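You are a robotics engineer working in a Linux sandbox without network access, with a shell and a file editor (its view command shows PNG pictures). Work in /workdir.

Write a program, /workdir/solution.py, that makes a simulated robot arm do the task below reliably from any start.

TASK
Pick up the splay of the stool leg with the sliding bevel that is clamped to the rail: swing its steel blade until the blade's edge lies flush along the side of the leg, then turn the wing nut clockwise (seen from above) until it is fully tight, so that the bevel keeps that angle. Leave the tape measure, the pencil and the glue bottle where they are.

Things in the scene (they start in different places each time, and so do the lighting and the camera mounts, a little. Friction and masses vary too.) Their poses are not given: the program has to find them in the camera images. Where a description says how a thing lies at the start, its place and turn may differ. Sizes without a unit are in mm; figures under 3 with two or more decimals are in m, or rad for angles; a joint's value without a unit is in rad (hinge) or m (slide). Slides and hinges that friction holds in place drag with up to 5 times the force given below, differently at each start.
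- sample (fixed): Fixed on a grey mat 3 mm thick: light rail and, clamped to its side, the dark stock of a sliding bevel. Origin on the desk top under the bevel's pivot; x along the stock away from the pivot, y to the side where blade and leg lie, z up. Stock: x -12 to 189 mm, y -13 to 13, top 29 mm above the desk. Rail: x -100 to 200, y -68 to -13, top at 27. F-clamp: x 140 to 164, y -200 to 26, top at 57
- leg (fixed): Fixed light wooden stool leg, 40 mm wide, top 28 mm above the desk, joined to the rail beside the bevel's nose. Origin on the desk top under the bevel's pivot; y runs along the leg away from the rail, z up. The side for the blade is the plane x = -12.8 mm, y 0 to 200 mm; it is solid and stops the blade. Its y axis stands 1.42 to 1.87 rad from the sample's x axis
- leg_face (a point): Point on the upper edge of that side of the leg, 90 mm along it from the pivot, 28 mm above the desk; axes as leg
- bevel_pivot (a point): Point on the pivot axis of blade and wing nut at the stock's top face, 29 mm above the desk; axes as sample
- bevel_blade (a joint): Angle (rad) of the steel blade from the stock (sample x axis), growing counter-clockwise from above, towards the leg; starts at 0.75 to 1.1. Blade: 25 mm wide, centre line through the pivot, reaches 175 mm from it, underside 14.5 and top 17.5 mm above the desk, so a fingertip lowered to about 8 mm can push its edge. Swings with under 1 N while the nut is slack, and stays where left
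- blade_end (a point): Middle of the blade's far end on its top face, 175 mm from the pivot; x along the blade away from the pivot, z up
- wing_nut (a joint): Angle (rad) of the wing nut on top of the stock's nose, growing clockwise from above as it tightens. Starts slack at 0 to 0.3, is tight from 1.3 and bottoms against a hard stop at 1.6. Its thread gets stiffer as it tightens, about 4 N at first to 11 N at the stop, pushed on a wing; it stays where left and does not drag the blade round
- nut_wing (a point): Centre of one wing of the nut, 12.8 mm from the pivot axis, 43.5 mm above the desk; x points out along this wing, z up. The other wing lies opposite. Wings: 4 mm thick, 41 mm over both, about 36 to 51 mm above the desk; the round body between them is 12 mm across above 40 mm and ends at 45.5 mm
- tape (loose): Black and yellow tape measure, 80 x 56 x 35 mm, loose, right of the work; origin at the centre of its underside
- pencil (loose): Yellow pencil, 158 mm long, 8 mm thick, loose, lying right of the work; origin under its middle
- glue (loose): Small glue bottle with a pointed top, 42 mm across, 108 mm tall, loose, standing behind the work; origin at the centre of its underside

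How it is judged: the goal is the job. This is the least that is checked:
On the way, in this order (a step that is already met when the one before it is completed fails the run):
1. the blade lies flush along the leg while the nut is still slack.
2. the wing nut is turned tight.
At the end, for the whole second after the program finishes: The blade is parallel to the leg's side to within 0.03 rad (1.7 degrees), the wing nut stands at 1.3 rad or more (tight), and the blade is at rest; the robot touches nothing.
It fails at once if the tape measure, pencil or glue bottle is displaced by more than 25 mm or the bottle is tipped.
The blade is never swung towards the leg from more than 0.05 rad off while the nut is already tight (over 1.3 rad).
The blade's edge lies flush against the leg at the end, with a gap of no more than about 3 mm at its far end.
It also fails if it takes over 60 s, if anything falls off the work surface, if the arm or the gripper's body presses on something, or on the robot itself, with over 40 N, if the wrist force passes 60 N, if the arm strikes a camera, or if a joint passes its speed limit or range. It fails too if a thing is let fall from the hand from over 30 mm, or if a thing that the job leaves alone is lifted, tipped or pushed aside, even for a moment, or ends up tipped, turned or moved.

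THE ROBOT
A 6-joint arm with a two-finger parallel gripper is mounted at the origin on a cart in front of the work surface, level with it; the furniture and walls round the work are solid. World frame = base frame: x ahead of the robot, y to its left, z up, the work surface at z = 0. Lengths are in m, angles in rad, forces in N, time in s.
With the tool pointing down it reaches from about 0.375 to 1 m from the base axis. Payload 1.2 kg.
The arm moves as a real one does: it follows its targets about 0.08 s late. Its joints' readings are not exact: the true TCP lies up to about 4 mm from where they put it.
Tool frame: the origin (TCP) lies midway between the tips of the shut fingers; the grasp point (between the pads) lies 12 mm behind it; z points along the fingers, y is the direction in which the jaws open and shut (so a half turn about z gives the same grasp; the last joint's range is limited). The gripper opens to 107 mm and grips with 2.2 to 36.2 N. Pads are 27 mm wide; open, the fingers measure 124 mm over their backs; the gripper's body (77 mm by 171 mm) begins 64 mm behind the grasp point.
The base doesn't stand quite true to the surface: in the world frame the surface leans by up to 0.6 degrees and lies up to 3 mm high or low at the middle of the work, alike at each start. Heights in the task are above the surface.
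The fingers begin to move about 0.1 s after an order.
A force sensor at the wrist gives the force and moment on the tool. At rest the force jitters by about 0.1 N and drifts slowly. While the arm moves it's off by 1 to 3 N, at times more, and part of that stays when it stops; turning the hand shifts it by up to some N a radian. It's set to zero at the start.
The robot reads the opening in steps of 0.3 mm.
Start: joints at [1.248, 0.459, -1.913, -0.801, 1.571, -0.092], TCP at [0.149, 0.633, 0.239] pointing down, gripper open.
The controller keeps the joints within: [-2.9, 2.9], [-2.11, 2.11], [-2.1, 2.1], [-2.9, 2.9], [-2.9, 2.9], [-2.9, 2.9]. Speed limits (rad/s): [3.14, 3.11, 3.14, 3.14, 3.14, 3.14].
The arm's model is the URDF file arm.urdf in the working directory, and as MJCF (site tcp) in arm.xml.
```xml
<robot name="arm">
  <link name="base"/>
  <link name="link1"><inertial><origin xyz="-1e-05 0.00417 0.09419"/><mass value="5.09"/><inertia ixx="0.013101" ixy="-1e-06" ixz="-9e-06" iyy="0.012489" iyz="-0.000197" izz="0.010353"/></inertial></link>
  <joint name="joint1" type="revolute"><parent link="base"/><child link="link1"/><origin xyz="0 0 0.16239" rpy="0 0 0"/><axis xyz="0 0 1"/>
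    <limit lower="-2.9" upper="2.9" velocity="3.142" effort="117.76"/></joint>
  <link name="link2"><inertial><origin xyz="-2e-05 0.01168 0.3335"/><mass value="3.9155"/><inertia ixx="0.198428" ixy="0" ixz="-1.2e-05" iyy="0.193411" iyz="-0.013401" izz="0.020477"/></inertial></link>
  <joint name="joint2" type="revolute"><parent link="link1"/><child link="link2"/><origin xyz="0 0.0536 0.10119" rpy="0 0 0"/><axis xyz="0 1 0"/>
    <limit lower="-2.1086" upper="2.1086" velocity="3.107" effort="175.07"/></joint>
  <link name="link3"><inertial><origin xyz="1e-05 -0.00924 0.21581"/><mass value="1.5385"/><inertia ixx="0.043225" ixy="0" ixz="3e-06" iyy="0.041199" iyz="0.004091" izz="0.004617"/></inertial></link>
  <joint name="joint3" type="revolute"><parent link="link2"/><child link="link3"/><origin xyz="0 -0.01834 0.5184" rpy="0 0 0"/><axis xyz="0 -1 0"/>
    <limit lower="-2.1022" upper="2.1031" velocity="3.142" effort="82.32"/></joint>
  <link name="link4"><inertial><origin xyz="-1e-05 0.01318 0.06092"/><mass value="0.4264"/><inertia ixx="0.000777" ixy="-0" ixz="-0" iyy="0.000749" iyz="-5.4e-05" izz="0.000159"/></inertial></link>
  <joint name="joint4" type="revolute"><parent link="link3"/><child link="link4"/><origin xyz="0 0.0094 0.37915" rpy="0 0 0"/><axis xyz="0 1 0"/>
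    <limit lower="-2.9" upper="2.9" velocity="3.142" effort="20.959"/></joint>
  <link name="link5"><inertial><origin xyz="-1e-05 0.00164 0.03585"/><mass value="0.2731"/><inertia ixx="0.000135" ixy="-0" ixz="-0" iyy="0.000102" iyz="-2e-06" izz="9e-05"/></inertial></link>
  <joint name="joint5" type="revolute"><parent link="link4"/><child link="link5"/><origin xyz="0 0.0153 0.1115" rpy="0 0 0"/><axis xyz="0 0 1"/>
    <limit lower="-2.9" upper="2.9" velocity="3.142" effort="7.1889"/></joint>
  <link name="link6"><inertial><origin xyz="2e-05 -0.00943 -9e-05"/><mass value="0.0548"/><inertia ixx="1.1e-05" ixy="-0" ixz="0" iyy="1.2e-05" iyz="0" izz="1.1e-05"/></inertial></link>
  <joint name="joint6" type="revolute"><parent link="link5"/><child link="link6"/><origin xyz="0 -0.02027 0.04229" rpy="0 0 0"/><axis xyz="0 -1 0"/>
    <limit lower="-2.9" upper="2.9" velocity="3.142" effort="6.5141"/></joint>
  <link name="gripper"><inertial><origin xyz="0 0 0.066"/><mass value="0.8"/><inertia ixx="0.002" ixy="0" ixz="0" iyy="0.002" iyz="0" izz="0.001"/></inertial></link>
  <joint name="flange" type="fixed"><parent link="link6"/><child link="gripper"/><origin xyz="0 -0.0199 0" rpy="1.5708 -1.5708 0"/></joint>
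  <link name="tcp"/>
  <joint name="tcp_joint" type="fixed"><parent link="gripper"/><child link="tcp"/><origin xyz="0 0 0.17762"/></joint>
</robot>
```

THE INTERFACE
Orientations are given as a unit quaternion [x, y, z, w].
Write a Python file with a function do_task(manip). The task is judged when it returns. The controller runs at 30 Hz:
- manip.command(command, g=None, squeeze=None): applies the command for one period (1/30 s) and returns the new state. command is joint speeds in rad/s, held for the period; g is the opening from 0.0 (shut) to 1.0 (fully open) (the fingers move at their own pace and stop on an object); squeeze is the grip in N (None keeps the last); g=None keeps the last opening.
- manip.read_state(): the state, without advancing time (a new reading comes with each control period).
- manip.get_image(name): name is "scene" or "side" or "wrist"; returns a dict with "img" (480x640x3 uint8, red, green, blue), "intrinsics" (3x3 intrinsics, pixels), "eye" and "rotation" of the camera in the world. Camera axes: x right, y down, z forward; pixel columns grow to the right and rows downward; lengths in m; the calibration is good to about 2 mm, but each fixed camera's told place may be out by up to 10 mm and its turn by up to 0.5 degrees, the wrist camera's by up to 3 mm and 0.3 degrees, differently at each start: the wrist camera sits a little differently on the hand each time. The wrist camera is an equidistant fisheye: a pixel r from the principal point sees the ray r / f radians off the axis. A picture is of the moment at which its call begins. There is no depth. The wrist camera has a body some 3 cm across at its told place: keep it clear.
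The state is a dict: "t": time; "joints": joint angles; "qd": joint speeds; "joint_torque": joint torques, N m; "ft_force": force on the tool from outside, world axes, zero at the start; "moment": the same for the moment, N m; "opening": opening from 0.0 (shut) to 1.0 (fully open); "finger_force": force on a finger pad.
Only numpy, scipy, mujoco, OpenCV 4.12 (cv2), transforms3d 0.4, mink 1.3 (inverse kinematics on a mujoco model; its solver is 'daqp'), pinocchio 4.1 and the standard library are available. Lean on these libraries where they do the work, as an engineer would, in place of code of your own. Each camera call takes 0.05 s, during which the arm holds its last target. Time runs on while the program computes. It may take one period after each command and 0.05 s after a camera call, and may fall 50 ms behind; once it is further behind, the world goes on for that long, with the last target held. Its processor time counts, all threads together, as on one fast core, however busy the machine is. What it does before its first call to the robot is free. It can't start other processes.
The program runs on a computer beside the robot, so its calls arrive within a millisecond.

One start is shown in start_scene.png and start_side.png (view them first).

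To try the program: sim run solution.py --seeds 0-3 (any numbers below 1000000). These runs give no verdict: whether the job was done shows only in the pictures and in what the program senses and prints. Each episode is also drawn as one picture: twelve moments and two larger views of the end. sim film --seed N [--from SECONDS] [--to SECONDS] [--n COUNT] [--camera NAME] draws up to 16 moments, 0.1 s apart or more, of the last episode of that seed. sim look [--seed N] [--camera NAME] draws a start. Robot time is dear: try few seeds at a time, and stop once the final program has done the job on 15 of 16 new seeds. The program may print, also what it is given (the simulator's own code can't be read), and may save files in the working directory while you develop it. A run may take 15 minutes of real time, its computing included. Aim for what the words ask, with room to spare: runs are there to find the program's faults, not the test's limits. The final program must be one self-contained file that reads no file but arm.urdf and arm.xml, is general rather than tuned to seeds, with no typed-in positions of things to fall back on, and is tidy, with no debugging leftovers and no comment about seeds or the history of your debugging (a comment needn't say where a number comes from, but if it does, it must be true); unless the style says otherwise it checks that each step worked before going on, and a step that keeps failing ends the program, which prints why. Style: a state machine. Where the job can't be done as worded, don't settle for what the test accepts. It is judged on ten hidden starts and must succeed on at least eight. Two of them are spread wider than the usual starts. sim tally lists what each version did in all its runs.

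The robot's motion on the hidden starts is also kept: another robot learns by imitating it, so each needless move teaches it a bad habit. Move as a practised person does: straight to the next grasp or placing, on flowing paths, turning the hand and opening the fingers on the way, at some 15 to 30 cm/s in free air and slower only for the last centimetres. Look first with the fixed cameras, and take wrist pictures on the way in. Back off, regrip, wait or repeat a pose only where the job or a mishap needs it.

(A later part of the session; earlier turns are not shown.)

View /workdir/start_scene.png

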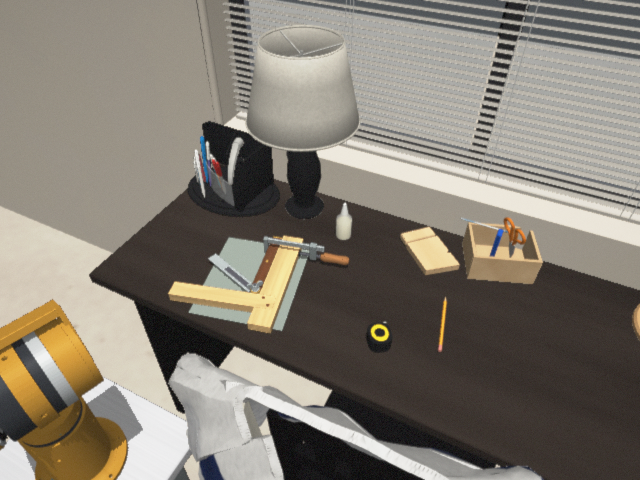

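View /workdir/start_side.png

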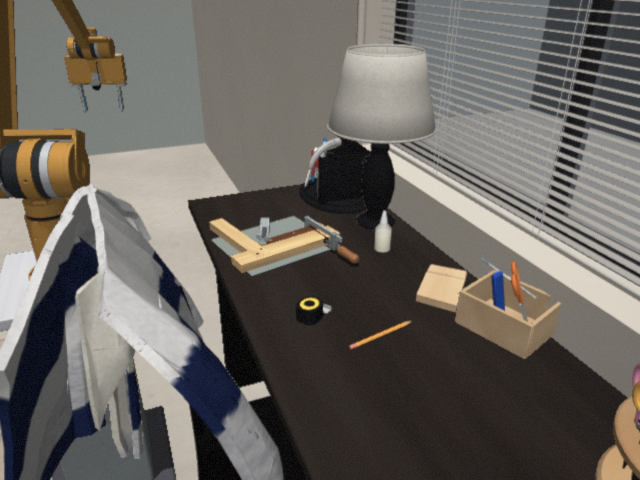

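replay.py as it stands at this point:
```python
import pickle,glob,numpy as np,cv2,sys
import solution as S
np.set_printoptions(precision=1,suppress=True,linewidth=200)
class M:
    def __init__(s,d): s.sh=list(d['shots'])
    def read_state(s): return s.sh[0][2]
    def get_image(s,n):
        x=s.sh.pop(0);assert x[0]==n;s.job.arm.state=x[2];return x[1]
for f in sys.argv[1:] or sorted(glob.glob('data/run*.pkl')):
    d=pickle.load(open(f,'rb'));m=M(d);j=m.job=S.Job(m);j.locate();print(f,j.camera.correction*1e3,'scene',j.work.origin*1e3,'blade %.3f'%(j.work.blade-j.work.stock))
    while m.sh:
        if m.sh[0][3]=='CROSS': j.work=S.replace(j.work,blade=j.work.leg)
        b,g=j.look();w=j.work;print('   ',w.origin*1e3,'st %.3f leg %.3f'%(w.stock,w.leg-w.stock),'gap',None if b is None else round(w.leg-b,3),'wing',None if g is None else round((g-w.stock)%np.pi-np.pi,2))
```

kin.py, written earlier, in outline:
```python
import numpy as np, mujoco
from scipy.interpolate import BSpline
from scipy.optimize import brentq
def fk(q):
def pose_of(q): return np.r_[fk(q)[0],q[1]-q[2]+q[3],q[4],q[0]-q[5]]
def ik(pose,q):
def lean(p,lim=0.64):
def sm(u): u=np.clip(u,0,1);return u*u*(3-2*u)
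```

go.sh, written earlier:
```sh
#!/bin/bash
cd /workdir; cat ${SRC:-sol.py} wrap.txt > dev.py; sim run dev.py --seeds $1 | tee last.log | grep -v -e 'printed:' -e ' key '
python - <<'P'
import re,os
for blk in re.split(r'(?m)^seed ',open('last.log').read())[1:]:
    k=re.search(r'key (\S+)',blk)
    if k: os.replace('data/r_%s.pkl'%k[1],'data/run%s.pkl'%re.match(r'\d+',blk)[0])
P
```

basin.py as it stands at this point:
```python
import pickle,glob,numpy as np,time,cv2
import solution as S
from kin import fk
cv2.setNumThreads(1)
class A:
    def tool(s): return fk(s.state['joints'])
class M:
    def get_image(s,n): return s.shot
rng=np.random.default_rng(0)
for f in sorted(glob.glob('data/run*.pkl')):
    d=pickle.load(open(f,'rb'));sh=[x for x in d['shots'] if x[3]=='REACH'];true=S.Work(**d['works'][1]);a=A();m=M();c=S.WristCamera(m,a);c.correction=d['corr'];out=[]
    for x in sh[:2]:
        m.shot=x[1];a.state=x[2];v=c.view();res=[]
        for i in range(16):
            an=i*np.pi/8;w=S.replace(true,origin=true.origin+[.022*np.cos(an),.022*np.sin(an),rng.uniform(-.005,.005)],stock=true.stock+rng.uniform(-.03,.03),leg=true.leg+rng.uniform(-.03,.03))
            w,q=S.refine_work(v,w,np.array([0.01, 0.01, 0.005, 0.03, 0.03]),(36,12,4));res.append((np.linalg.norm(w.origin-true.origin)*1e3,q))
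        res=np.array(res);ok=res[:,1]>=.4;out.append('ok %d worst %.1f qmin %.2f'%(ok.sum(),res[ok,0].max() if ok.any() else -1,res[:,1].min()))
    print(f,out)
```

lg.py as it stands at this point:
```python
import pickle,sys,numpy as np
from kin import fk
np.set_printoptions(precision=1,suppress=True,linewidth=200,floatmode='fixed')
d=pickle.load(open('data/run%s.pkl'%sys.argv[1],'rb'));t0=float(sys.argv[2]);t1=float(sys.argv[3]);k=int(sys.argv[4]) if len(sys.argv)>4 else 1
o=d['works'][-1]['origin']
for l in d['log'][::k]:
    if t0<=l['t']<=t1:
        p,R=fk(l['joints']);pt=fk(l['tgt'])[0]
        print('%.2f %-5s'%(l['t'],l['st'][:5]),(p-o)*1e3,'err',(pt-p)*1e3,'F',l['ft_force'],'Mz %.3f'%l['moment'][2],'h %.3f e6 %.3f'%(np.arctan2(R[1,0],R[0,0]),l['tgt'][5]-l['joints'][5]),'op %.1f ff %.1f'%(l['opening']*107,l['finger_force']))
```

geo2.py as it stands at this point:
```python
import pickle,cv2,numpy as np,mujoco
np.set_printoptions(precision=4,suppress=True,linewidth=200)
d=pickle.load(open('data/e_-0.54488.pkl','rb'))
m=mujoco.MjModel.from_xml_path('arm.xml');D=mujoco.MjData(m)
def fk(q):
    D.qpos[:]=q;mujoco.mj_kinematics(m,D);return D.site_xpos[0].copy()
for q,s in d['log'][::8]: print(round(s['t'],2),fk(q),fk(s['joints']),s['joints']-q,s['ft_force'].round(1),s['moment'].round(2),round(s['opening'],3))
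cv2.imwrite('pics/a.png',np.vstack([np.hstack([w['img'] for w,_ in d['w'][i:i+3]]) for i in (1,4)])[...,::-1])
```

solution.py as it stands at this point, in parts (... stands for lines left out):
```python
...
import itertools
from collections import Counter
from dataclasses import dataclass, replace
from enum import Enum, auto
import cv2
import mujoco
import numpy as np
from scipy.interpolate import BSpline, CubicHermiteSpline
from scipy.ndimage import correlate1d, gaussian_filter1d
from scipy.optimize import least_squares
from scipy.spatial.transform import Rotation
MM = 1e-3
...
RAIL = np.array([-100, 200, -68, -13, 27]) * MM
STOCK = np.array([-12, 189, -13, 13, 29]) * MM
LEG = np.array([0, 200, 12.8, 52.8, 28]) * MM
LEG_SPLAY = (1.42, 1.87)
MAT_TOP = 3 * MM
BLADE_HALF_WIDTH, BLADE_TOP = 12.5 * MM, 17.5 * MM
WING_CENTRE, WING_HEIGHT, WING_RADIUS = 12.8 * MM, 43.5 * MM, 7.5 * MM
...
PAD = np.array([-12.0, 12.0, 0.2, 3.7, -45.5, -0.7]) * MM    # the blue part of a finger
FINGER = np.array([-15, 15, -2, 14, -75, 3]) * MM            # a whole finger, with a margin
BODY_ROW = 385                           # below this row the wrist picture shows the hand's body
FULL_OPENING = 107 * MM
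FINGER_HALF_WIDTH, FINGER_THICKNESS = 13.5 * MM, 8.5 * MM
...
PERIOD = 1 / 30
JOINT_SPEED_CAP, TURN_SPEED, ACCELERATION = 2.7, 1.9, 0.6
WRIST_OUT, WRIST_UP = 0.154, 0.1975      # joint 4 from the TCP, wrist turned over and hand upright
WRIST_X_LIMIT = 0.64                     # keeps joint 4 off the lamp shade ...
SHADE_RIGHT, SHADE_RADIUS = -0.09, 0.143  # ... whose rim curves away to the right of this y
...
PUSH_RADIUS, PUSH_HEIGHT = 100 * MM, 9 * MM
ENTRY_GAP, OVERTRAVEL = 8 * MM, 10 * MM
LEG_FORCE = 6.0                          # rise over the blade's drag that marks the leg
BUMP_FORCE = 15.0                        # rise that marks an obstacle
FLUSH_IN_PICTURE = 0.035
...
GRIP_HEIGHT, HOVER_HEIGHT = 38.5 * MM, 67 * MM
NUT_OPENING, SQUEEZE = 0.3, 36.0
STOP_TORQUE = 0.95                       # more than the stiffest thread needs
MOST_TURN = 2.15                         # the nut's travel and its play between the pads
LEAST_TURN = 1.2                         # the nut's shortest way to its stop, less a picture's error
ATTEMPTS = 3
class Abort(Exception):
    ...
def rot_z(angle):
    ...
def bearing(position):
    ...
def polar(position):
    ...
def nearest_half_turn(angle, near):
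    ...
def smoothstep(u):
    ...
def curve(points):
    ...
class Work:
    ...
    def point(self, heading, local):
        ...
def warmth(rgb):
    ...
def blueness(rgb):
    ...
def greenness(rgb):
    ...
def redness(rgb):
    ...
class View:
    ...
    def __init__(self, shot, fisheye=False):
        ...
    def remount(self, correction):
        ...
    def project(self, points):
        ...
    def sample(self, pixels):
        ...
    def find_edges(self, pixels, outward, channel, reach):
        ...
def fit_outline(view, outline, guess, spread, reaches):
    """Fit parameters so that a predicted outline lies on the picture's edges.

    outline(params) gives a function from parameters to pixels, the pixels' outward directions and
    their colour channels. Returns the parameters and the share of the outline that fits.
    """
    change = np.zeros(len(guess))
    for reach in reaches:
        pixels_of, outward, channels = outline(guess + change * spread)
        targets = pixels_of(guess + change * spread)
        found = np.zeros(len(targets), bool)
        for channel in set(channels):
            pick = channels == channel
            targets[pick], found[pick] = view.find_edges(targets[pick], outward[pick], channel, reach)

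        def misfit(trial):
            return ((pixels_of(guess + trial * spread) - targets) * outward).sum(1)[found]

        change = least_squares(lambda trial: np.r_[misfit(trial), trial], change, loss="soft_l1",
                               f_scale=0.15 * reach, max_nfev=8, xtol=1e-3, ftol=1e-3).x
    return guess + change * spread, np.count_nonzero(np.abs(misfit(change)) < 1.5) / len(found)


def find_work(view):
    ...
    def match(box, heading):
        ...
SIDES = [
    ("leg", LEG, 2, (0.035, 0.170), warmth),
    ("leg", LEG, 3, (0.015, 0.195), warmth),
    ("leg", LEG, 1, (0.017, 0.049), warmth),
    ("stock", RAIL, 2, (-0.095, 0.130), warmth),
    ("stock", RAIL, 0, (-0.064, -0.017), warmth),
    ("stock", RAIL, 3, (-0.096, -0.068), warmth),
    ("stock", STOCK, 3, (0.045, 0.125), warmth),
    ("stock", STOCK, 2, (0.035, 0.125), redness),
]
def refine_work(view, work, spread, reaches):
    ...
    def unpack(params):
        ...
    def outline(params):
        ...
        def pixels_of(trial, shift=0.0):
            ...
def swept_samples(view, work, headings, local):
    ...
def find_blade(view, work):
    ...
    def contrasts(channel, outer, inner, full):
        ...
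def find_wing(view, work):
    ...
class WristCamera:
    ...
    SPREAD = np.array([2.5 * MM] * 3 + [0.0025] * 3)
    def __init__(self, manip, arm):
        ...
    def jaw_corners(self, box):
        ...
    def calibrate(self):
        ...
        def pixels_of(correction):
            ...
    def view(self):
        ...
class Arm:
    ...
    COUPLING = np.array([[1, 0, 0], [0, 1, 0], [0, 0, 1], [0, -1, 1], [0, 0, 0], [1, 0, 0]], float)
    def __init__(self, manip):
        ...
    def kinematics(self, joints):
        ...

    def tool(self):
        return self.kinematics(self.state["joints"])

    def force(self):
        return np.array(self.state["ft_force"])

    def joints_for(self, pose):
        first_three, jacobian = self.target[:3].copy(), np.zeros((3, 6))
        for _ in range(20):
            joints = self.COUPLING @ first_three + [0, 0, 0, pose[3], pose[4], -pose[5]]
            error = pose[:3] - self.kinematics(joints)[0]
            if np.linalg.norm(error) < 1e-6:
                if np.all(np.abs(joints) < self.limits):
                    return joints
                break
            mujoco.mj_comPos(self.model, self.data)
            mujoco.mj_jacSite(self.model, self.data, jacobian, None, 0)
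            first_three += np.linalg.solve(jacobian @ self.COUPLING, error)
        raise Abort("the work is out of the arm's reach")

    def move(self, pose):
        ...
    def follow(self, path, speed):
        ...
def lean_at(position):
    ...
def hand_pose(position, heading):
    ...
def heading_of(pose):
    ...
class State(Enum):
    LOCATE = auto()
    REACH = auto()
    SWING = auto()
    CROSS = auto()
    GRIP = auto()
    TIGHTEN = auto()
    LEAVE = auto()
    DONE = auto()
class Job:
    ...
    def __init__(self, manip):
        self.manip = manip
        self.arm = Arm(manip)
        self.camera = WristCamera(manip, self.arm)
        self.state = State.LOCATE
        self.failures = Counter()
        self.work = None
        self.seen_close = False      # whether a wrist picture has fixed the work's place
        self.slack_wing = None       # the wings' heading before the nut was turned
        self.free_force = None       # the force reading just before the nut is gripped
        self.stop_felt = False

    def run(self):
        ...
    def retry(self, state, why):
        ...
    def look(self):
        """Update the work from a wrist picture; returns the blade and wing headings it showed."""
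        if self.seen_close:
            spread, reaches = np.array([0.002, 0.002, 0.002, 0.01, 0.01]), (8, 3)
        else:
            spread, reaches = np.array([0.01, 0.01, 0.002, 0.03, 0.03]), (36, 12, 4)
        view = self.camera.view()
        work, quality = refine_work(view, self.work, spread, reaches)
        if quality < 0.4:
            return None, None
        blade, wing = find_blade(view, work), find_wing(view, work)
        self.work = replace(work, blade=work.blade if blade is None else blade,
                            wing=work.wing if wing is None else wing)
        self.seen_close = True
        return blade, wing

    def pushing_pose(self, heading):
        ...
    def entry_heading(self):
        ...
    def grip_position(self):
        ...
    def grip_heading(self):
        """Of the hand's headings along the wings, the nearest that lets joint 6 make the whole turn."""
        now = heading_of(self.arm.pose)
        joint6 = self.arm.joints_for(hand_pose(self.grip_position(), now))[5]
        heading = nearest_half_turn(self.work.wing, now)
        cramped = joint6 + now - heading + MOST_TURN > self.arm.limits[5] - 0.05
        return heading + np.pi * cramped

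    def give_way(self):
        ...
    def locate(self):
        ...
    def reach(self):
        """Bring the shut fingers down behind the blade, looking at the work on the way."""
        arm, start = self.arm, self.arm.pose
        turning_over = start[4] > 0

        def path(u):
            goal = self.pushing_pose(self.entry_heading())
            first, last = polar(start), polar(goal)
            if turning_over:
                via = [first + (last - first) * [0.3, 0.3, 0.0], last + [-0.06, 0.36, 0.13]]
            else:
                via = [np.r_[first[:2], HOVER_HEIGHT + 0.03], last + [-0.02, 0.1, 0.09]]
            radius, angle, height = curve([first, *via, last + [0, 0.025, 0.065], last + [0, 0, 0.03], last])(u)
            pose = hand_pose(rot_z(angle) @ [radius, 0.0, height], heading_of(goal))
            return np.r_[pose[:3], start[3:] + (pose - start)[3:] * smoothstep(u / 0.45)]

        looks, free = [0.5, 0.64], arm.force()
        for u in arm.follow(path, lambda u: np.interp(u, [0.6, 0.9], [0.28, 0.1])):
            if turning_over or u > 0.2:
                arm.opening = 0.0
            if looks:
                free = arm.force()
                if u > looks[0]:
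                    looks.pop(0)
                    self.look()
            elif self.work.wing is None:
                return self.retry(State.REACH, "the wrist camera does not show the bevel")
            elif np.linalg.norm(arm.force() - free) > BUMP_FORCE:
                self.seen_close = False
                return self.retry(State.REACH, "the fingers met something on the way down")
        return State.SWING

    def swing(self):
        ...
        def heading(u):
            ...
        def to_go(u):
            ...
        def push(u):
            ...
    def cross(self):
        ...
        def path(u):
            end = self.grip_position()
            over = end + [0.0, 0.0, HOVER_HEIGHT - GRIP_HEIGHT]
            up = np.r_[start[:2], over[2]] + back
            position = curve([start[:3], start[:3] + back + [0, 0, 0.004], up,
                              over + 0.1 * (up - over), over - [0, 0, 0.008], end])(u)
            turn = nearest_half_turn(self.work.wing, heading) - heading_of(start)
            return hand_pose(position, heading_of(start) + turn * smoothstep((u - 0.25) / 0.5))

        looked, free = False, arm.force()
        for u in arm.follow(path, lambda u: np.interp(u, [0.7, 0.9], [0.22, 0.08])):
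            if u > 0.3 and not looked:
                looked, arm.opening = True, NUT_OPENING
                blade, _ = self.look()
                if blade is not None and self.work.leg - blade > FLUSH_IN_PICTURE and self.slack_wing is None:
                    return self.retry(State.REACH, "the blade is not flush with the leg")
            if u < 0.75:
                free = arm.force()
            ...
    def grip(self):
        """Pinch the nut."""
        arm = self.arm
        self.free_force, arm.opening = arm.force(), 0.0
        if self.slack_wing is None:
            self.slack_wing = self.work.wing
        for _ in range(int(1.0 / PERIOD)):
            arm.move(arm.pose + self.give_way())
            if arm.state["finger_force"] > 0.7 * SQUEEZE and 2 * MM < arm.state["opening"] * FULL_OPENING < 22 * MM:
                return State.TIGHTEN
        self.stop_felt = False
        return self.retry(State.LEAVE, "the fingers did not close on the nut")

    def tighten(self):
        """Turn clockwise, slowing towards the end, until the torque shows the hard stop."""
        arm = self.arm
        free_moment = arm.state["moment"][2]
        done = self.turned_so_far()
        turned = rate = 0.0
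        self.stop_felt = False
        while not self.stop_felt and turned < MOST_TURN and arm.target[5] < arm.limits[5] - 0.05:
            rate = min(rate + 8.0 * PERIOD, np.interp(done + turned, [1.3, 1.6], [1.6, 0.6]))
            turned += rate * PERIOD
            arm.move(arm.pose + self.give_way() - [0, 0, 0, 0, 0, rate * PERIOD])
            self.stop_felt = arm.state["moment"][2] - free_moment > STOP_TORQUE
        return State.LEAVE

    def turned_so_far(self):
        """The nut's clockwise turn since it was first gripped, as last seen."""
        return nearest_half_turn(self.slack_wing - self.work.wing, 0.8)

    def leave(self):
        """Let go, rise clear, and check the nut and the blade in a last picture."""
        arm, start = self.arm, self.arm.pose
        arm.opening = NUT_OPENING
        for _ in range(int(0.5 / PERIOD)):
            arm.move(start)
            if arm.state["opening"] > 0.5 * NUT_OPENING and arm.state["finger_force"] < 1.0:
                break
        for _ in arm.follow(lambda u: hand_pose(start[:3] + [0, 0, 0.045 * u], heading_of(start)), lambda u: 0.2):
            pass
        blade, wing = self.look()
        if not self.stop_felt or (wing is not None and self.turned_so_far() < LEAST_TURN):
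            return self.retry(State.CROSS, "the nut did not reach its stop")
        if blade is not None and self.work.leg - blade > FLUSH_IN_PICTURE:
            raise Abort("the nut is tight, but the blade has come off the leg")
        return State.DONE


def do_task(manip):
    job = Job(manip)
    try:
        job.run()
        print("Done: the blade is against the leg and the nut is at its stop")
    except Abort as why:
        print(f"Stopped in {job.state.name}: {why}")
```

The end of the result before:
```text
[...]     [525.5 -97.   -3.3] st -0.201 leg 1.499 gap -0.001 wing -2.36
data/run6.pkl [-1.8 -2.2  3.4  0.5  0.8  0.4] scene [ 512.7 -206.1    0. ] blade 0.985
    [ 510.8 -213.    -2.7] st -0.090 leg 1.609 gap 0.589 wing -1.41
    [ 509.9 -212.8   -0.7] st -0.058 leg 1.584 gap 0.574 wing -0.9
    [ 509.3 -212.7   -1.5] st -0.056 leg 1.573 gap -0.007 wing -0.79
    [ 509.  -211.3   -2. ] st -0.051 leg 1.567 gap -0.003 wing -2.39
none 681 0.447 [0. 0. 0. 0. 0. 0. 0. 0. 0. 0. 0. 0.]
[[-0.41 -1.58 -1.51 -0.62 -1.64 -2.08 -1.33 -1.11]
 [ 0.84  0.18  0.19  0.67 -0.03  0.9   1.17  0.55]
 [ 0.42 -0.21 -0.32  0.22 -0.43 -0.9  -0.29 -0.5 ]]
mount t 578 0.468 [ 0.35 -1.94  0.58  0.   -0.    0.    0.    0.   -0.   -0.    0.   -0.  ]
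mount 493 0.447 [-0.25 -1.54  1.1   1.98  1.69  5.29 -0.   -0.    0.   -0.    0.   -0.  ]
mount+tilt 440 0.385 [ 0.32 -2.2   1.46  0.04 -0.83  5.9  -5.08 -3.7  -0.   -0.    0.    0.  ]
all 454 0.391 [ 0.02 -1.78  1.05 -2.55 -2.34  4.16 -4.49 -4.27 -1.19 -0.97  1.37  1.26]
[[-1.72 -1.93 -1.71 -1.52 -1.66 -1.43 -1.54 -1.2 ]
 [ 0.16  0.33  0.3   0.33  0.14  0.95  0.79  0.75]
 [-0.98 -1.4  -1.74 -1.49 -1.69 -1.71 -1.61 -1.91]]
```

```bash
cd /workdir; sed -i 's/0.01, 0.01, 0.005, 0.03, 0.03/0.01, 0.01, 0.002, 0.03, 0.03/' basin.py; python basin.py
cat solution.py > t_lean.py; echo "WRIST_X_LIMIT=0.618" >> t_lean.py; SRC=t_lean.py ./go.sh 4
cat solution.py > t_fault.py; cat >> t_fault.py <<'E'
_sw,_ti=Job.swing,Job.tighten
def _swing(self):
    if not self.failures:
        arm=self.arm;a=self.entry_heading();b=self.work.leg-0.12
        for u in arm.follow(lambda u:self.pushing_pose(a+u*(b-a)),lambda u:.15): pass
        self.work=replace(self.work,blade=self.work.leg)
        return State.CROSS
    return _sw(self)
def _tighten(self):
    global STOP_TORQUE
    if not self.failures[State.LEAVE]:
        for i in range(20): self.arm.move(self.arm.pose-[0,0,0,0,0,.035])
        self.stop_felt=True
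        return State.LEAVE
    return _ti(self)
Job.swing,Job.tighten=_swing,_tighten
E
SRC=t_fault.py ./go.sh 24
```

```text
data/run0.pkl ['ok 16 worst 1.6 qmin 0.99', 'ok 16 worst 0.1 qmin 0.86']
data/run1.pkl ['ok 16 worst 1.2 qmin 0.86', 'ok 16 worst 11.9 qmin 0.52']
data/run20.pkl ['ok 16 worst 1.0 qmin 0.70', 'ok 16 worst 0.3 qmin 0.66']
data/run21.pkl ['ok 16 worst 0.7 qmin 0.94', 'ok 16 worst 0.2 qmin 0.85']
data/run22.pkl ['ok 16 worst 8.0 qmin 0.61', 'ok 15 worst 40.6 qmin 0.39']
data/run23.pkl ['ok 16 worst 1.1 qmin 0.88', 'ok 16 worst 13.6 qmin 0.46']
data/run4.pkl ['ok 11 worst 1.6 qmin 0.27', 'ok 16 worst 0.2 qmin 0.82']
data/run6.pkl ['ok 16 worst 3.6 qmin 0.55', 'ok 15 worst 3.1 qmin 0.21']
seed 4: ran (10.97 s)
  peaks (forces smoothed over 0.04 s; joint_speed as a share of its limit): {'wrist_N': 14.2, 'joint_speed': 0.65}
    3.10 REACH [True, True] [526.4 -98.   -1.5] st -0.201 leg 1.500 gap 0.430 wing -0.881
    3.45 REACH [True, True] [526.4 -98.4  -2.1] st -0.203 leg 1.504 gap 0.434 wing -0.878
    5.60 CROSS [True, True] [526.6 -98.3  -2.5] st -0.200 leg 1.502 gap -0.003 wing -0.841
    9.62 LEAVE [True, True] [525.7 -97.   -3.1] st -0.203 leg 1.501 gap 0.001 wing -2.379
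    DONE
    lean 15 q6 -2.40->-0.64 Mz mid 0.14 op 12.2 Fmax 13.0 short 0.4 grip off [-2.6 -0.1  0.5]
seed 4 drawn, picture: /workdir/pics/film_28_4.png
1 run
seed 24: ran (15.92 s)
  peaks (forces smoothed over 0.04 s; joint_speed as a share of its limit): {'wrist_N': 8.89, 'joint_speed': 0.81}
    3.07 REACH [True, True] [ 476.6 -121.2   -1.1] st 0.013 leg 1.460 gap 0.440 wing -1.075
    3.38 REACH [True, True] [ 476.5 -121.8   -1.6] st 0.014 leg 1.460 gap 0.445 wing -1.035
    5.13 CROSS [True, True] [ 476.2 -121.9   -2.2] st 0.015 leg 1.459 gap 0.114 wing -0.976
    CROSS: the blade is not flush with the leg; trying again
    5.75 REACH [True, True] [ 476.4 -121.8   -1.2] st 0.016 leg 1.460 gap 0.115 wing -1.018
    5.87 REACH [True, True] [ 476.4 -121.8   -1.6] st 0.014 leg 1.459 gap 0.109 wing -1.016
    7.52 CROSS [True, True] [ 476.4 -121.8   -2.1] st 0.013 leg 1.460 gap 0.000 wing -0.975
    10.17 LEAVE [True, True] [ 476.  -120.7   -3. ] st 0.014 leg 1.458 gap -0.002 wing -1.696
    LEAVE: the nut did not reach its stop; trying again
    10.45 CROSS [True, True] [ 476.  -120.8   -3. ] st 0.014 leg 1.458 gap -0.002 wing -1.696
    14.57 LEAVE [True, True] [ 475.7 -120.8   -3. ] st 0.014 leg 1.454 gap -0.006 wing -2.356
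    DONE
    lean 0 q6 0.59->-0.77 Mz mid 0.02 op 11.3 Fmax 5.4 short 0.8 grip off [0.  0.2 0.1]
seed 24 drawn, picture: /workdir/pics/film_29_24.png
1 run
```

```bash
cd /workdir; python - <<'E'
s=open('solution.py').read()
s=s.replace('''Returns the parameters and the share of the outline that fits.''','''Returns the parameters and the share of the outline in sight that fits.''')
s=s.replace('''    return guess + change * spread, np.count_nonzero(np.abs(misfit(change)) < 1.5) / len(found)
''','''    params = guess + change * spread
    in_sight = max(view.sample(pixels_of(params)[None])[1].sum(), 0.5 * len(found))
    return params, np.count_nonzero(np.abs(misfit(change)) < 1.5) / in_sight
''')
s=s.replace("(36, 12, 4)","(50, 25, 10, 4)")
s=s.replace('''        cramped = joint6 + now - heading + MOST_TURN > self''','''        cramped = joint6 + now - heading + MOST_TURN - self.turned_so_far() > self''')
s=s.replace('''        return nearest_half_turn(self.slack_wing - self.work.wing, 0.8)''','''        return 0.0 if self.slack_wing is None else nearest_half_turn(self.slack_wing - self.work.wing, 0.8)''')
open('solution.py','w').write(s)
s=open('basin.py').read()
s=s.replace("(36,12,4)","(50,25,10,4)")
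s=s.replace("ok=res[:,1]>=.4;out.append('ok %d worst %.1f qmin %.2f'%(ok.sum(),res[ok,0].max() if ok.any() else -1,res[:,1].min()))","ok=res[:,0]<4;out.append('good %d qmin %.2f | bad %s'%(ok.sum(),res[ok,1].min() if ok.any() else -1,res[~ok].round(2).tolist()[:5]))")
open('basin.py','w').write(s)
s=open('replay.py').read()
s=s.replace("class M","_r=S.refine_work\ndef rr(*a):\n    w,q=_r(*a);print('q%.2f'%q,end=' ');return w,q\nS.refine_work=rr\nclass M")
open('replay.py','w').write(s)
E
python basin.py; python replay.py | grep -o 'q[01]\.[0-9]*' | sort | head -12 | xargs
```

```text
data/run0.pkl ['good 16 qmin 0.99 | bad []', 'good 16 qmin 0.99 | bad []']
data/run1.pkl ['good 15 qmin 0.60 | bad [[25.47, 0.34]]', 'good 16 qmin 0.95 | bad []']
data/run20.pkl ['good 16 qmin 0.95 | bad []', 'good 16 qmin 0.97 | bad []']
data/run21.pkl ['good 16 qmin 0.86 | bad []', 'good 16 qmin 0.99 | bad []']
data/run22.pkl ['good 2 qmin 0.87 | bad [[5.17, 0.87], [5.26, 0.87], [5.43, 0.89], [22.64, 0.46], [34.61, 0.39]]', 'good 14 qmin 0.84 | bad [[323.4, 0.16], [5.26, 0.58]]']
data/run23.pkl ['good 16 qmin 0.99 | bad []', 'good 16 qmin 0.98 | bad []']
data/run24.pkl ['good 14 qmin 0.72 | bad [[22.48, 0.28], [13.75, 0.43]]', 'good 16 qmin 0.94 | bad []']
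data/run4.pkl ['good 11 qmin 0.94 | bad [[26.23, 0.27], [26.19, 0.27], [26.31, 0.27], [25.5, 0.28], [26.0, 0.26]]', 'good 16 qmin 0.84 | bad []']
data/run6.pkl ['good 16 qmin 0.97 | bad []', 'good 16 qmin 0.77 | bad []']
q0.71 q0.82 q0.83 q0.84 q0.87 q0.89 q0.91 q0.91 q0.92 q0.92 q0.94 q0.94
```

```bash
cd /workdir; sed -i 's/if quality < 0.4:/if quality < 0.6:/; s/np.array(\[0.002, 0.002, 0.002, 0.01, 0.01\]), (8, 3)/np.array([0.003, 0.003, 0.002, 0.015, 0.015]), (10, 3)/' solution.py; python replay.py data/run22.pkl data/run6.pkl data/run1.pkl
cat > spd.py <<'E'
import pickle,sys,numpy as np,cv2
from kin import fk
im=np.full((300*len(sys.argv[1:]),1400,3),255,'u1')
for k,sd in enumerate(sys.argv[1:]):
    L=pickle.load(open('data/run%s.pkl'%sd,'rb'))['log'];t=np.array([l['t'] for l in L]);P=np.array([fk(l['joints'])[0] for l in L]);Q=np.array([l['joints'] for l in L])
    v=np.linalg.norm(np.diff(P,axis=0),axis=1)/np.diff(t);y0=300*k+280
    for g in(0,.1,.2,.3): cv2.line(im,(0,int(y0-g*800)),(1400,int(y0-g*800)),(220,)*3)
    for y,c in((v*800,(0,0,0)),(P[1:,2]*800,(255,0,0)),(abs(np.diff(Q[:,5]))/np.diff(t)*80,(0,0,255)),(np.array([l['opening'] for l in L[1:]])*100,(0,160,0))):
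        cv2.polylines(im,[np.c_[t[1:]*125,y0-y].astype('i4')],False,c,1,cv2.LINE_AA)
    for a,b in zip(L,L[1:]):
        if a['st']!=b['st']: cv2.putText(im,b['st'],(int(b['t']*125),y0+15),0,.4,(0,0,0))
cv2.imwrite('pics/a.png',im)
E
python spd.py 4 20
```

View /workdir/pics/a.png

```text
q0.82 data/run22.pkl [-1.3 -2.2  0.2  0.   0.2  0.5] scene [ 508.6 -249.3   -0. ] blade 0.790
q0.87     [ 527.6 -254.9   -3.9] st 0.104 leg 1.780 gap 1.0 wing -1.03
q0.84     [ 526.7 -250.8   -1.4] st 0.093 leg 1.799 gap 1.014 wing -1.01
q0.97     [ 525.8 -248.6   -1.2] st 0.089 leg 1.795 gap 0.0 wing -0.93
q1.00     [ 526.1 -247.7   -1.6] st 0.088 leg 1.798 gap -0.002 wing -2.39
q0.99 data/run6.pkl [-1.8 -2.2  3.4  0.5  0.8  0.4] scene [ 512.7 -206.1    0. ] blade 0.985
q0.97     [ 510.8 -212.9   -2.7] st -0.090 leg 1.608 gap 0.588 wing -1.41
q0.91     [ 509.9 -212.8   -0.7] st -0.058 leg 1.584 gap 0.574 wing -0.9
q0.97     [ 509.2 -212.7   -1.5] st -0.056 leg 1.573 gap -0.007 wing -0.79
q1.00     [ 509.  -211.3   -2. ] st -0.051 leg 1.567 gap -0.003 wing -2.39
q1.00 data/run1.pkl [ 1.3 -2.8  1.4  0.4  0.   0.9] scene [478.4 -25.4  -0. ] blade 0.950
q0.89     [479.4 -24.3  -2.3] st 0.234 leg 1.604 gap 0.654 wing -0.88
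q0.95     [478.9 -23.9  -2.2] st 0.233 leg 1.605 gap 0.655 wing -0.83
q0.96     [478.8 -23.8  -2.5] st 0.234 leg 1.605 gap -0.005 wing -0.8
q0.98     [478.3 -22.2  -2.8] st 0.234 leg 1.604 gap -0.001 wing -2.38
```

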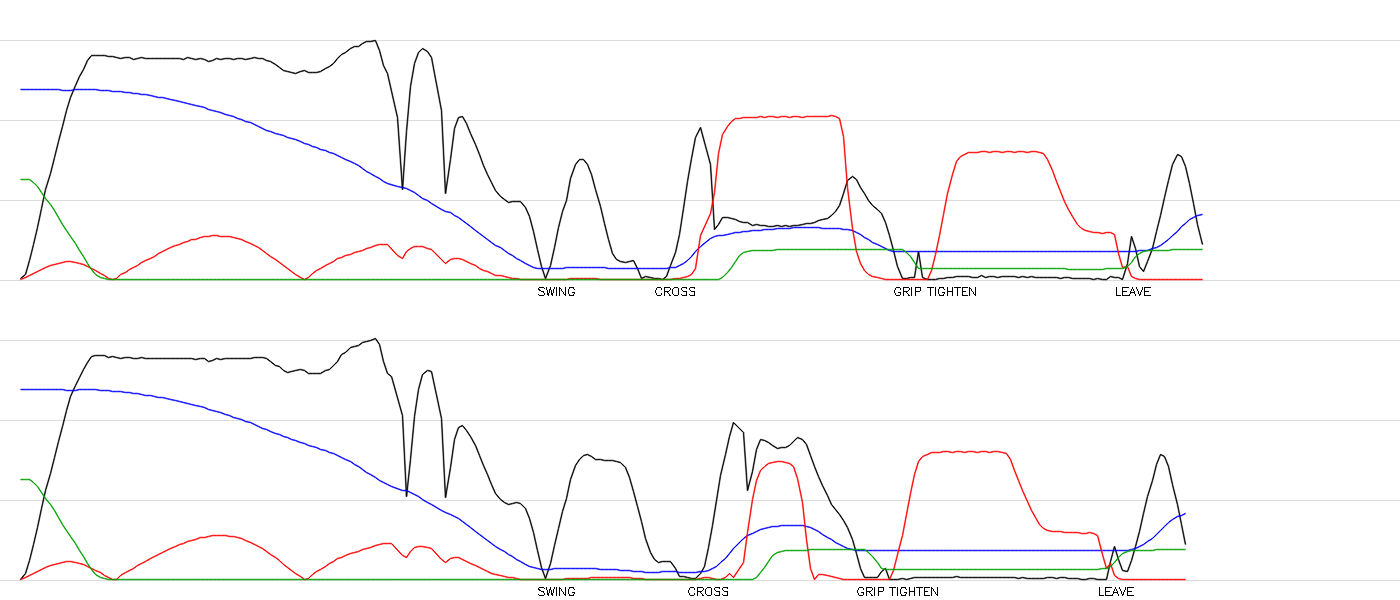

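```bash
cd /workdir; python - <<'E'
s=open('solution.py').read()
def rep(a,b):
    global s
    assert s.count(a)==1,a
    s=s.replace(a,b)
rep('''    def joints_for(''','''    def counter_torque(self):
        """Moment on the hand about its own axis, counter-clockwise from above."""
        return -np.dot(self.state["moment"], self.tool()[1][:, 2])

    def joints_for(''')
rep('free_moment = arm.state["moment"][2]','free_torque = arm.counter_torque()')
rep('arm.state["moment"][2] - free_moment','arm.counter_torque() - free_torque')
rep('''        looks, free = [0.5, 0.64], arm.force()
''','''        arm.opening = 0.0
        looks, free = [0.5, 0.64], arm.force()
''')
rep('''            if turning_over or u > 0.2:
                arm.opening = 0.0
''','')
rep('''                looked, arm.opening = True, NUT_OPENING
''','')
rep('''"the blade is not flush with the leg")
''','''"the blade is not flush with the leg")
                looked, arm.opening = True, NUT_OPENING
''')
rep('''has come off the leg")
''','''has come off the leg")
        print("Done: the leg was felt to stop the blade, and the nut to reach its stop")
        if blade is not None:
            print(f"The last picture shows the blade {abs(self.work.leg - blade):.3f} rad from the leg")
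        if wing is not None:
            print(f"The last picture shows the nut turned by {self.turned_so_far():.2f} rad")
''')
rep('''        print("Done: the blade is against the leg and the nut is at its stop")
''','')
rep('''        self.stop_felt = False
        return self.retry(State.LEAVE''','''        return self.retry(State.LEAVE''')
rep('''        self.free_force, arm.opening = arm.force(), 0.0
''','''        self.free_force, self.stop_felt, arm.opening = arm.force(), False, 0.0
''')
rep('''        turned = rate = 0.0
        self.stop_felt = False
''','''        turned = rate = 0.0
''')
open('solution.py','w').write(s)
E
python fake.py solution | grep -c abort; awk 'length>120' solution.py; sed -n 20,60p solution.py; sim run solution.py --seeds 100-103 | grep -v -e printed: -e drawn
```

```text
0
from scipy.ndimage import correlate1d, gaussian_filter1d
from scipy.optimize import least_squares
from scipy.spatial.transform import Rotation

MM = 1e-3

# The work. Boxes are (x0, x1, y0, y1, top), from the desk under the pivot, with x along the part.
RAIL = np.array([-100, 200, -68, -13, 27]) * MM
STOCK = np.array([-12, 189, -13, 13, 29]) * MM
LEG = np.array([0, 200, 12.8, 52.8, 28]) * MM
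LEG_SPLAY = (1.42, 1.87)
MAT_TOP = 3 * MM
BLADE_HALF_WIDTH, BLADE_TOP = 12.5 * MM, 17.5 * MM
WING_CENTRE, WING_HEIGHT, WING_RADIUS = 12.8 * MM, 43.5 * MM, 7.5 * MM

# The hand. Boxes are (x0, x1, y0, y1, z0, z1) in the tool frame, with y from the jaw's face.
PAD = np.array([-12.0, 12.0, 0.2, 3.7, -45.5, -0.7]) * MM    # the blue part of a finger
FINGER = np.array([-15, 15, -2, 14, -75, 3]) * MM            # a whole finger, with a margin
BODY_ROW = 385                           # below this row the wrist picture shows the hand's body
FULL_OPENING = 107 * MM
FINGER_HALF_WIDTH, FINGER_THICKNESS = 13.5 * MM, 8.5 * MM

# The arm and the room it has.
PERIOD = 1 / 30
JOINT_SPEED_CAP, TURN_SPEED, ACCELERATION = 2.7, 1.9, 0.6
WRIST_OUT, WRIST_UP = 0.154, 0.1975      # joint 4 from the TCP, wrist turned over and hand upright
WRIST_X_LIMIT = 0.64                     # keeps joint 4 off the lamp shade ...
SHADE_RIGHT, SHADE_RADIUS = -0.09, 0.143  # ... whose rim curves away to the right of this y

# Swinging the blade.
PUSH_RADIUS, PUSH_HEIGHT = 100 * MM, 9 * MM
ENTRY_GAP, OVERTRAVEL = 8 * MM, 10 * MM
LEG_FORCE = 6.0                          # rise over the blade's drag that marks the leg
BUMP_FORCE = 15.0                        # rise that marks an obstacle
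FLUSH_IN_PICTURE = 0.035

# Turning the nut.
GRIP_HEIGHT, HOVER_HEIGHT = 38.5 * MM, 67 * MM
NUT_OPENING, SQUEEZE = 0.3, 36.0
STOP_TORQUE = 0.95                       # more than the stiffest thread needs
MOST_TURN = 2.15                         # the nut's travel and its play between the pads
seed 100: ran (10.9 s)
  peaks (forces smoothed over 0.04 s; joint_speed as a share of its limit): {'wrist_N': 13.23, 'joint_speed': 0.59}
    Done: the leg was felt to stop the blade, and the nut to reach its stop
    The last picture shows the blade 0.002 rad from the leg
    The last picture shows the nut turned by 1.62 rad
seed 101: ran (10.57 s)
  peaks (forces smoothed over 0.04 s; joint_speed as a share of its limit): {'wrist_N': 9.59, 'joint_speed': 0.79}
    Done: the leg was felt to stop the blade, and the nut to reach its stop
    The last picture shows the blade 0.002 rad from the leg
    The last picture shows the nut turned by 1.58 rad
seed 102: ran (10.83 s)
  peaks (forces smoothed over 0.04 s; joint_speed as a share of its limit): {'wrist_N': 9.45, 'joint_speed': 0.66}
    Done: the leg was felt to stop the blade, and the nut to reach its stop
    The last picture shows the blade 0.002 rad from the leg
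    The last picture shows the nut turned by 1.58 rad
seed 103: ran (10.77 s)
  peaks (forces smoothed over 0.04 s; joint_speed as a share of its limit): {'wrist_N': 7.67, 'joint_speed': 0.64}
    Done: the leg was felt to stop the blade, and the nut to reach its stop
    The last picture shows the blade 0.002 rad from the leg
    The last picture shows the nut turned by 1.48 rad
4 run
```

```bash
cd /workdir; sim run solution.py --seeds 104-109 | grep -v -e printed: -e drawn;  sim run solution.py --seeds 110-115 | grep -v -e printed: -e drawn; sim tally | tail -8
python -c "
import cv2,glob,numpy as np
I=[]
for s in range(100,116):
    im=cv2.imread(glob.glob('pics/film_*_%d.png'%s)[0])[675:,:600][:340,60:560].copy();im=np.clip(im*1.5,0,255).astype('u1');cv2.putText(im,str(s),(5,40),0,.8,(0,255,255),2);I.append(im)
cv2.imwrite('pics/a.png',np.vstack([np.hstack(I[i:i+4]) for i in range(0,16,4)]))"
```

View /workdir/pics/a.png

```text
seed 104: ran (10.77 s)
  peaks (forces smoothed over 0.04 s; joint_speed as a share of its limit): {'wrist_N': 8.93, 'joint_speed': 0.81}
    Done: the leg was felt to stop the blade, and the nut to reach its stop
    The last picture shows the blade 0.000 rad from the leg
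    The last picture shows the nut turned by 1.38 rad
seed 105: ran (11.0 s)
  peaks (forces smoothed over 0.04 s; joint_speed as a share of its limit): {'wrist_N': 10.66, 'joint_speed': 0.8}
    Done: the leg was felt to stop the blade, and the nut to reach its stop
    The last picture shows the blade 0.000 rad from the leg
    The last picture shows the nut turned by 1.48 rad
seed 106: ran (10.57 s)
  peaks (forces smoothed over 0.04 s; joint_speed as a share of its limit): {'wrist_N': 8.56, 'joint_speed': 0.81}
    Done: the leg was felt to stop the blade, and the nut to reach its stop
    The last picture shows the blade 0.005 rad from the leg
    The last picture shows the nut turned by 1.60 rad
seed 107: ran (10.97 s)
  peaks (forces smoothed over 0.04 s; joint_speed as a share of its limit): {'wrist_N': 8.6, 'joint_speed': 0.62}
    Done: the leg was felt to stop the blade, and the nut to reach its stop
    The last picture shows the blade 0.000 rad from the leg
    The last picture shows the nut turned by 1.40 rad
seed 108: ran (10.8 s)
  peaks (forces smoothed over 0.04 s; joint_speed as a share of its limit): {'wrist_N': 10.07, 'joint_speed': 0.66}
    Done: the leg was felt to stop the blade, and the nut to reach its stop
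    The last picture shows the blade 0.002 rad from the leg
    The last picture shows the nut turned by 1.46 rad
seed 109: ran (10.37 s)
  peaks (forces smoothed over 0.04 s; joint_speed as a share of its limit): {'wrist_N': 9.59, 'joint_speed': 0.81}
    Done: the leg was felt to stop the blade, and the nut to reach its stop
    The last picture shows the blade 0.003 rad from the leg
    The last picture shows the nut turned by 1.28 rad
6 run
seed 110: ran (10.93 s)
  peaks (forces smoothed over 0.04 s; joint_speed as a share of its limit): {'wrist_N': 9.74, 'joint_speed': 0.65}
    Done: the leg was felt to stop the blade, and the nut to reach its stop
    The last picture shows the blade 0.002 rad from the leg
    The last picture shows the nut turned by 1.52 rad
seed 111: ran (10.93 s)
  peaks (forces smoothed over 0.04 s; joint_speed as a share of its limit): {'wrist_N': 8.76, 'joint_speed': 0.68}
    Done: the leg was felt to stop the blade, and the nut to reach its stop
    The last picture shows the blade 0.000 rad from the leg
seed 112: ran (10.87 s)
  peaks (forces smoothed over 0.04 s; joint_speed as a share of its limit): {'wrist_N': 14.64, 'joint_speed': 0.67}
    Done: the leg was felt to stop the blade, and the nut to reach its stop
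    The last picture shows the nut turned by 1.44 rad
seed 113: ran (10.5 s)
  peaks (forces smoothed over 0.04 s; joint_speed as a share of its limit): {'wrist_N': 8.95, 'joint_speed': 0.81}
    Done: the leg was felt to stop the blade, and the nut to reach its stop
    The last picture shows the blade 0.004 rad from the leg
    The last picture shows the nut turned by 1.44 rad
seed 114: ran (10.63 s)
  peaks (forces smoothed over 0.04 s; joint_speed as a share of its limit): {'wrist_N': 8.22, 'joint_speed': 0.65}
    Done: the leg was felt to stop the blade, and the nut to reach its stop
    The last picture shows the blade 0.003 rad from the leg
    The last picture shows the nut turned by 1.60 rad
seed 115: ran (10.8 s)
  peaks (forces smoothed over 0.04 s; joint_speed as a share of its limit): {'wrist_N': 8.45, 'joint_speed': 0.6}
    Done: the leg was felt to stop the blade, and the nut to reach its stop
    The last picture shows the blade 0.002 rad from the leg
    The last picture shows the nut turned by 1.52 rad
6 run
version 3, explore.py: 3 runs, on seeds 0-2; peak wrist force 39 N, highest fall 0 mm, largest shift of a thing to be left alone 0 mm
version 4, explore.py: 3 runs, on seeds 0-1,4; peak wrist force 2 N, highest fall 0 mm, largest shift of a thing to be left alone 0 mm
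version 5, dev.py: 1 runs, on seeds 0; peak wrist force 10 N, highest fall 0 mm, largest shift of a thing to be left alone 0 mm
version 6, dev.py: 3 runs, on seeds 1,4,6; peak wrist force 15 N, highest fall 0 mm, largest shift of a thing to be left alone 0 mm
version 7, dev.py: 4 runs, on seeds 20-23; peak wrist force 15 N, highest fall 0 mm, largest shift of a thing to be left alone 0 mm
version 8, dev.py: 1 runs, on seeds 4; peak wrist force 14 N, highest fall 0 mm, largest shift of a thing to be left alone 0 mm
version 9, dev.py: 1 runs, on seeds 24; peak wrist force 9 N, highest fall 0 mm, largest shift of a thing to be left alone 0 mm
version 10, solution.py as it stands: 16 runs, on seeds 100-115; peak wrist force 15 N, highest fall 0 mm, largest shift of a thing to be left alone 0 mm
```

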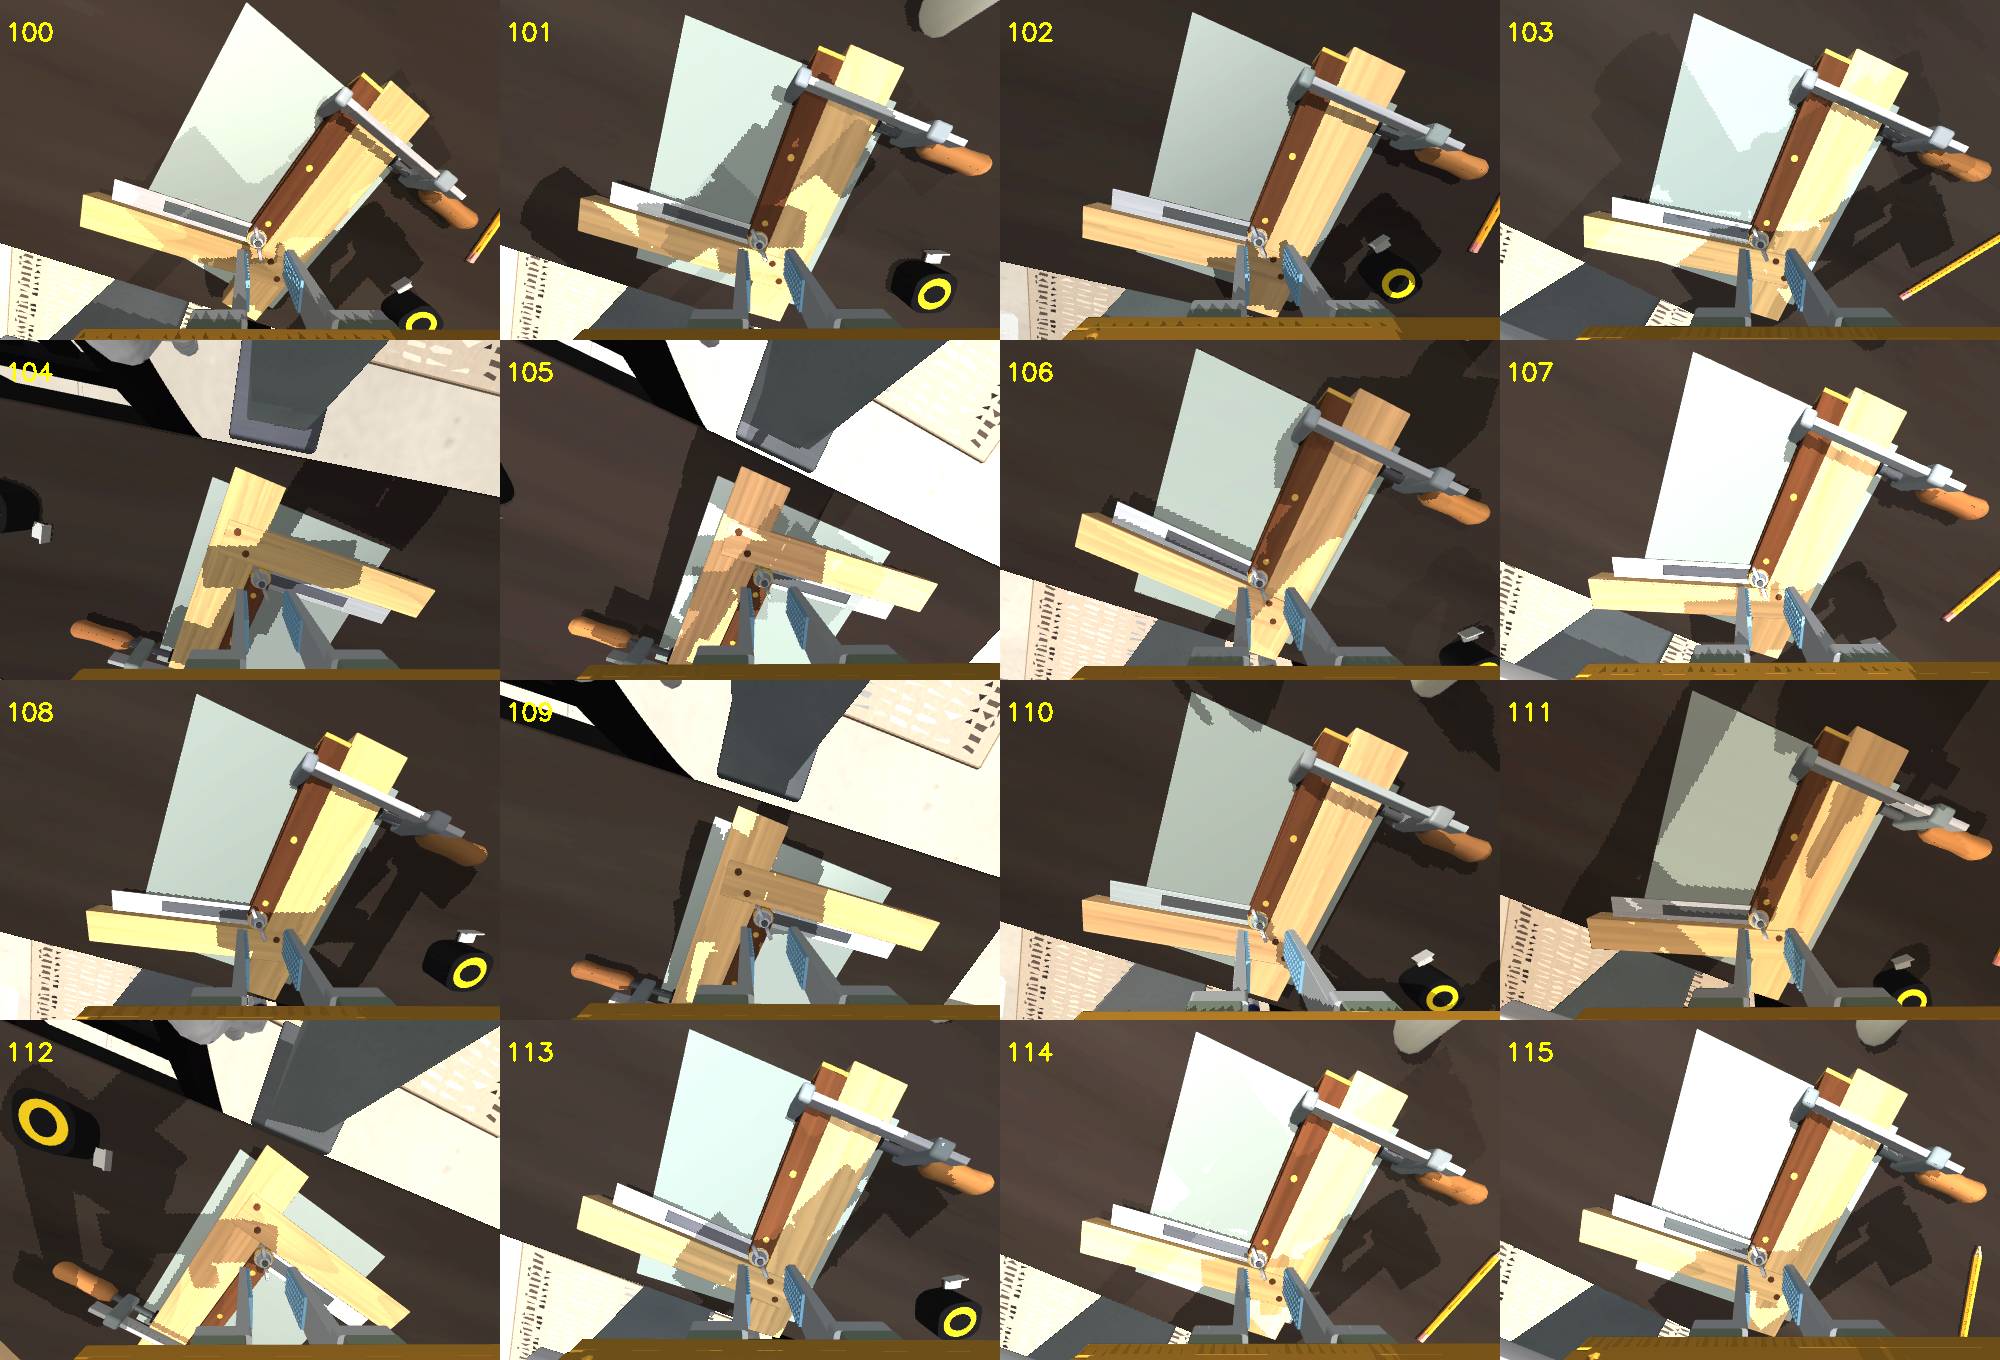

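```bash
cd /workdir; grep -n -i -E 'seed|dbg|debug|pickle|open\(|print\(' solution.py; mkdir -p dev; for f in *.py *.txt *.sh *.log; do [ $f != solution.py ] && mv $f dev/; done; mv data dev/; rm -rf __pycache__; ls; sim tally | tail -1
```

```text
515:        print(f"{self.state.name}: {why}; trying again")
709:        print("Done: the leg was felt to stop the blade, and the nut to reach its stop")
711:            print(f"The last picture shows the blade {abs(self.work.leg - blade):.3f} rad from the leg")
713:            print(f"The last picture shows the nut turned by {self.turned_so_far():.2f} rad")
722:        print(f"Stopped in {job.state.name}: {why}")
arm.urdf
arm.xml
dev
pics
solution.py
start_scene.png
start_side.png
version 10, solution.py as it stands: 16 runs, on seeds 100-115; peak wrist force 15 N, highest fall 0 mm, largest shift of a thing to be left alone 0 mm
```

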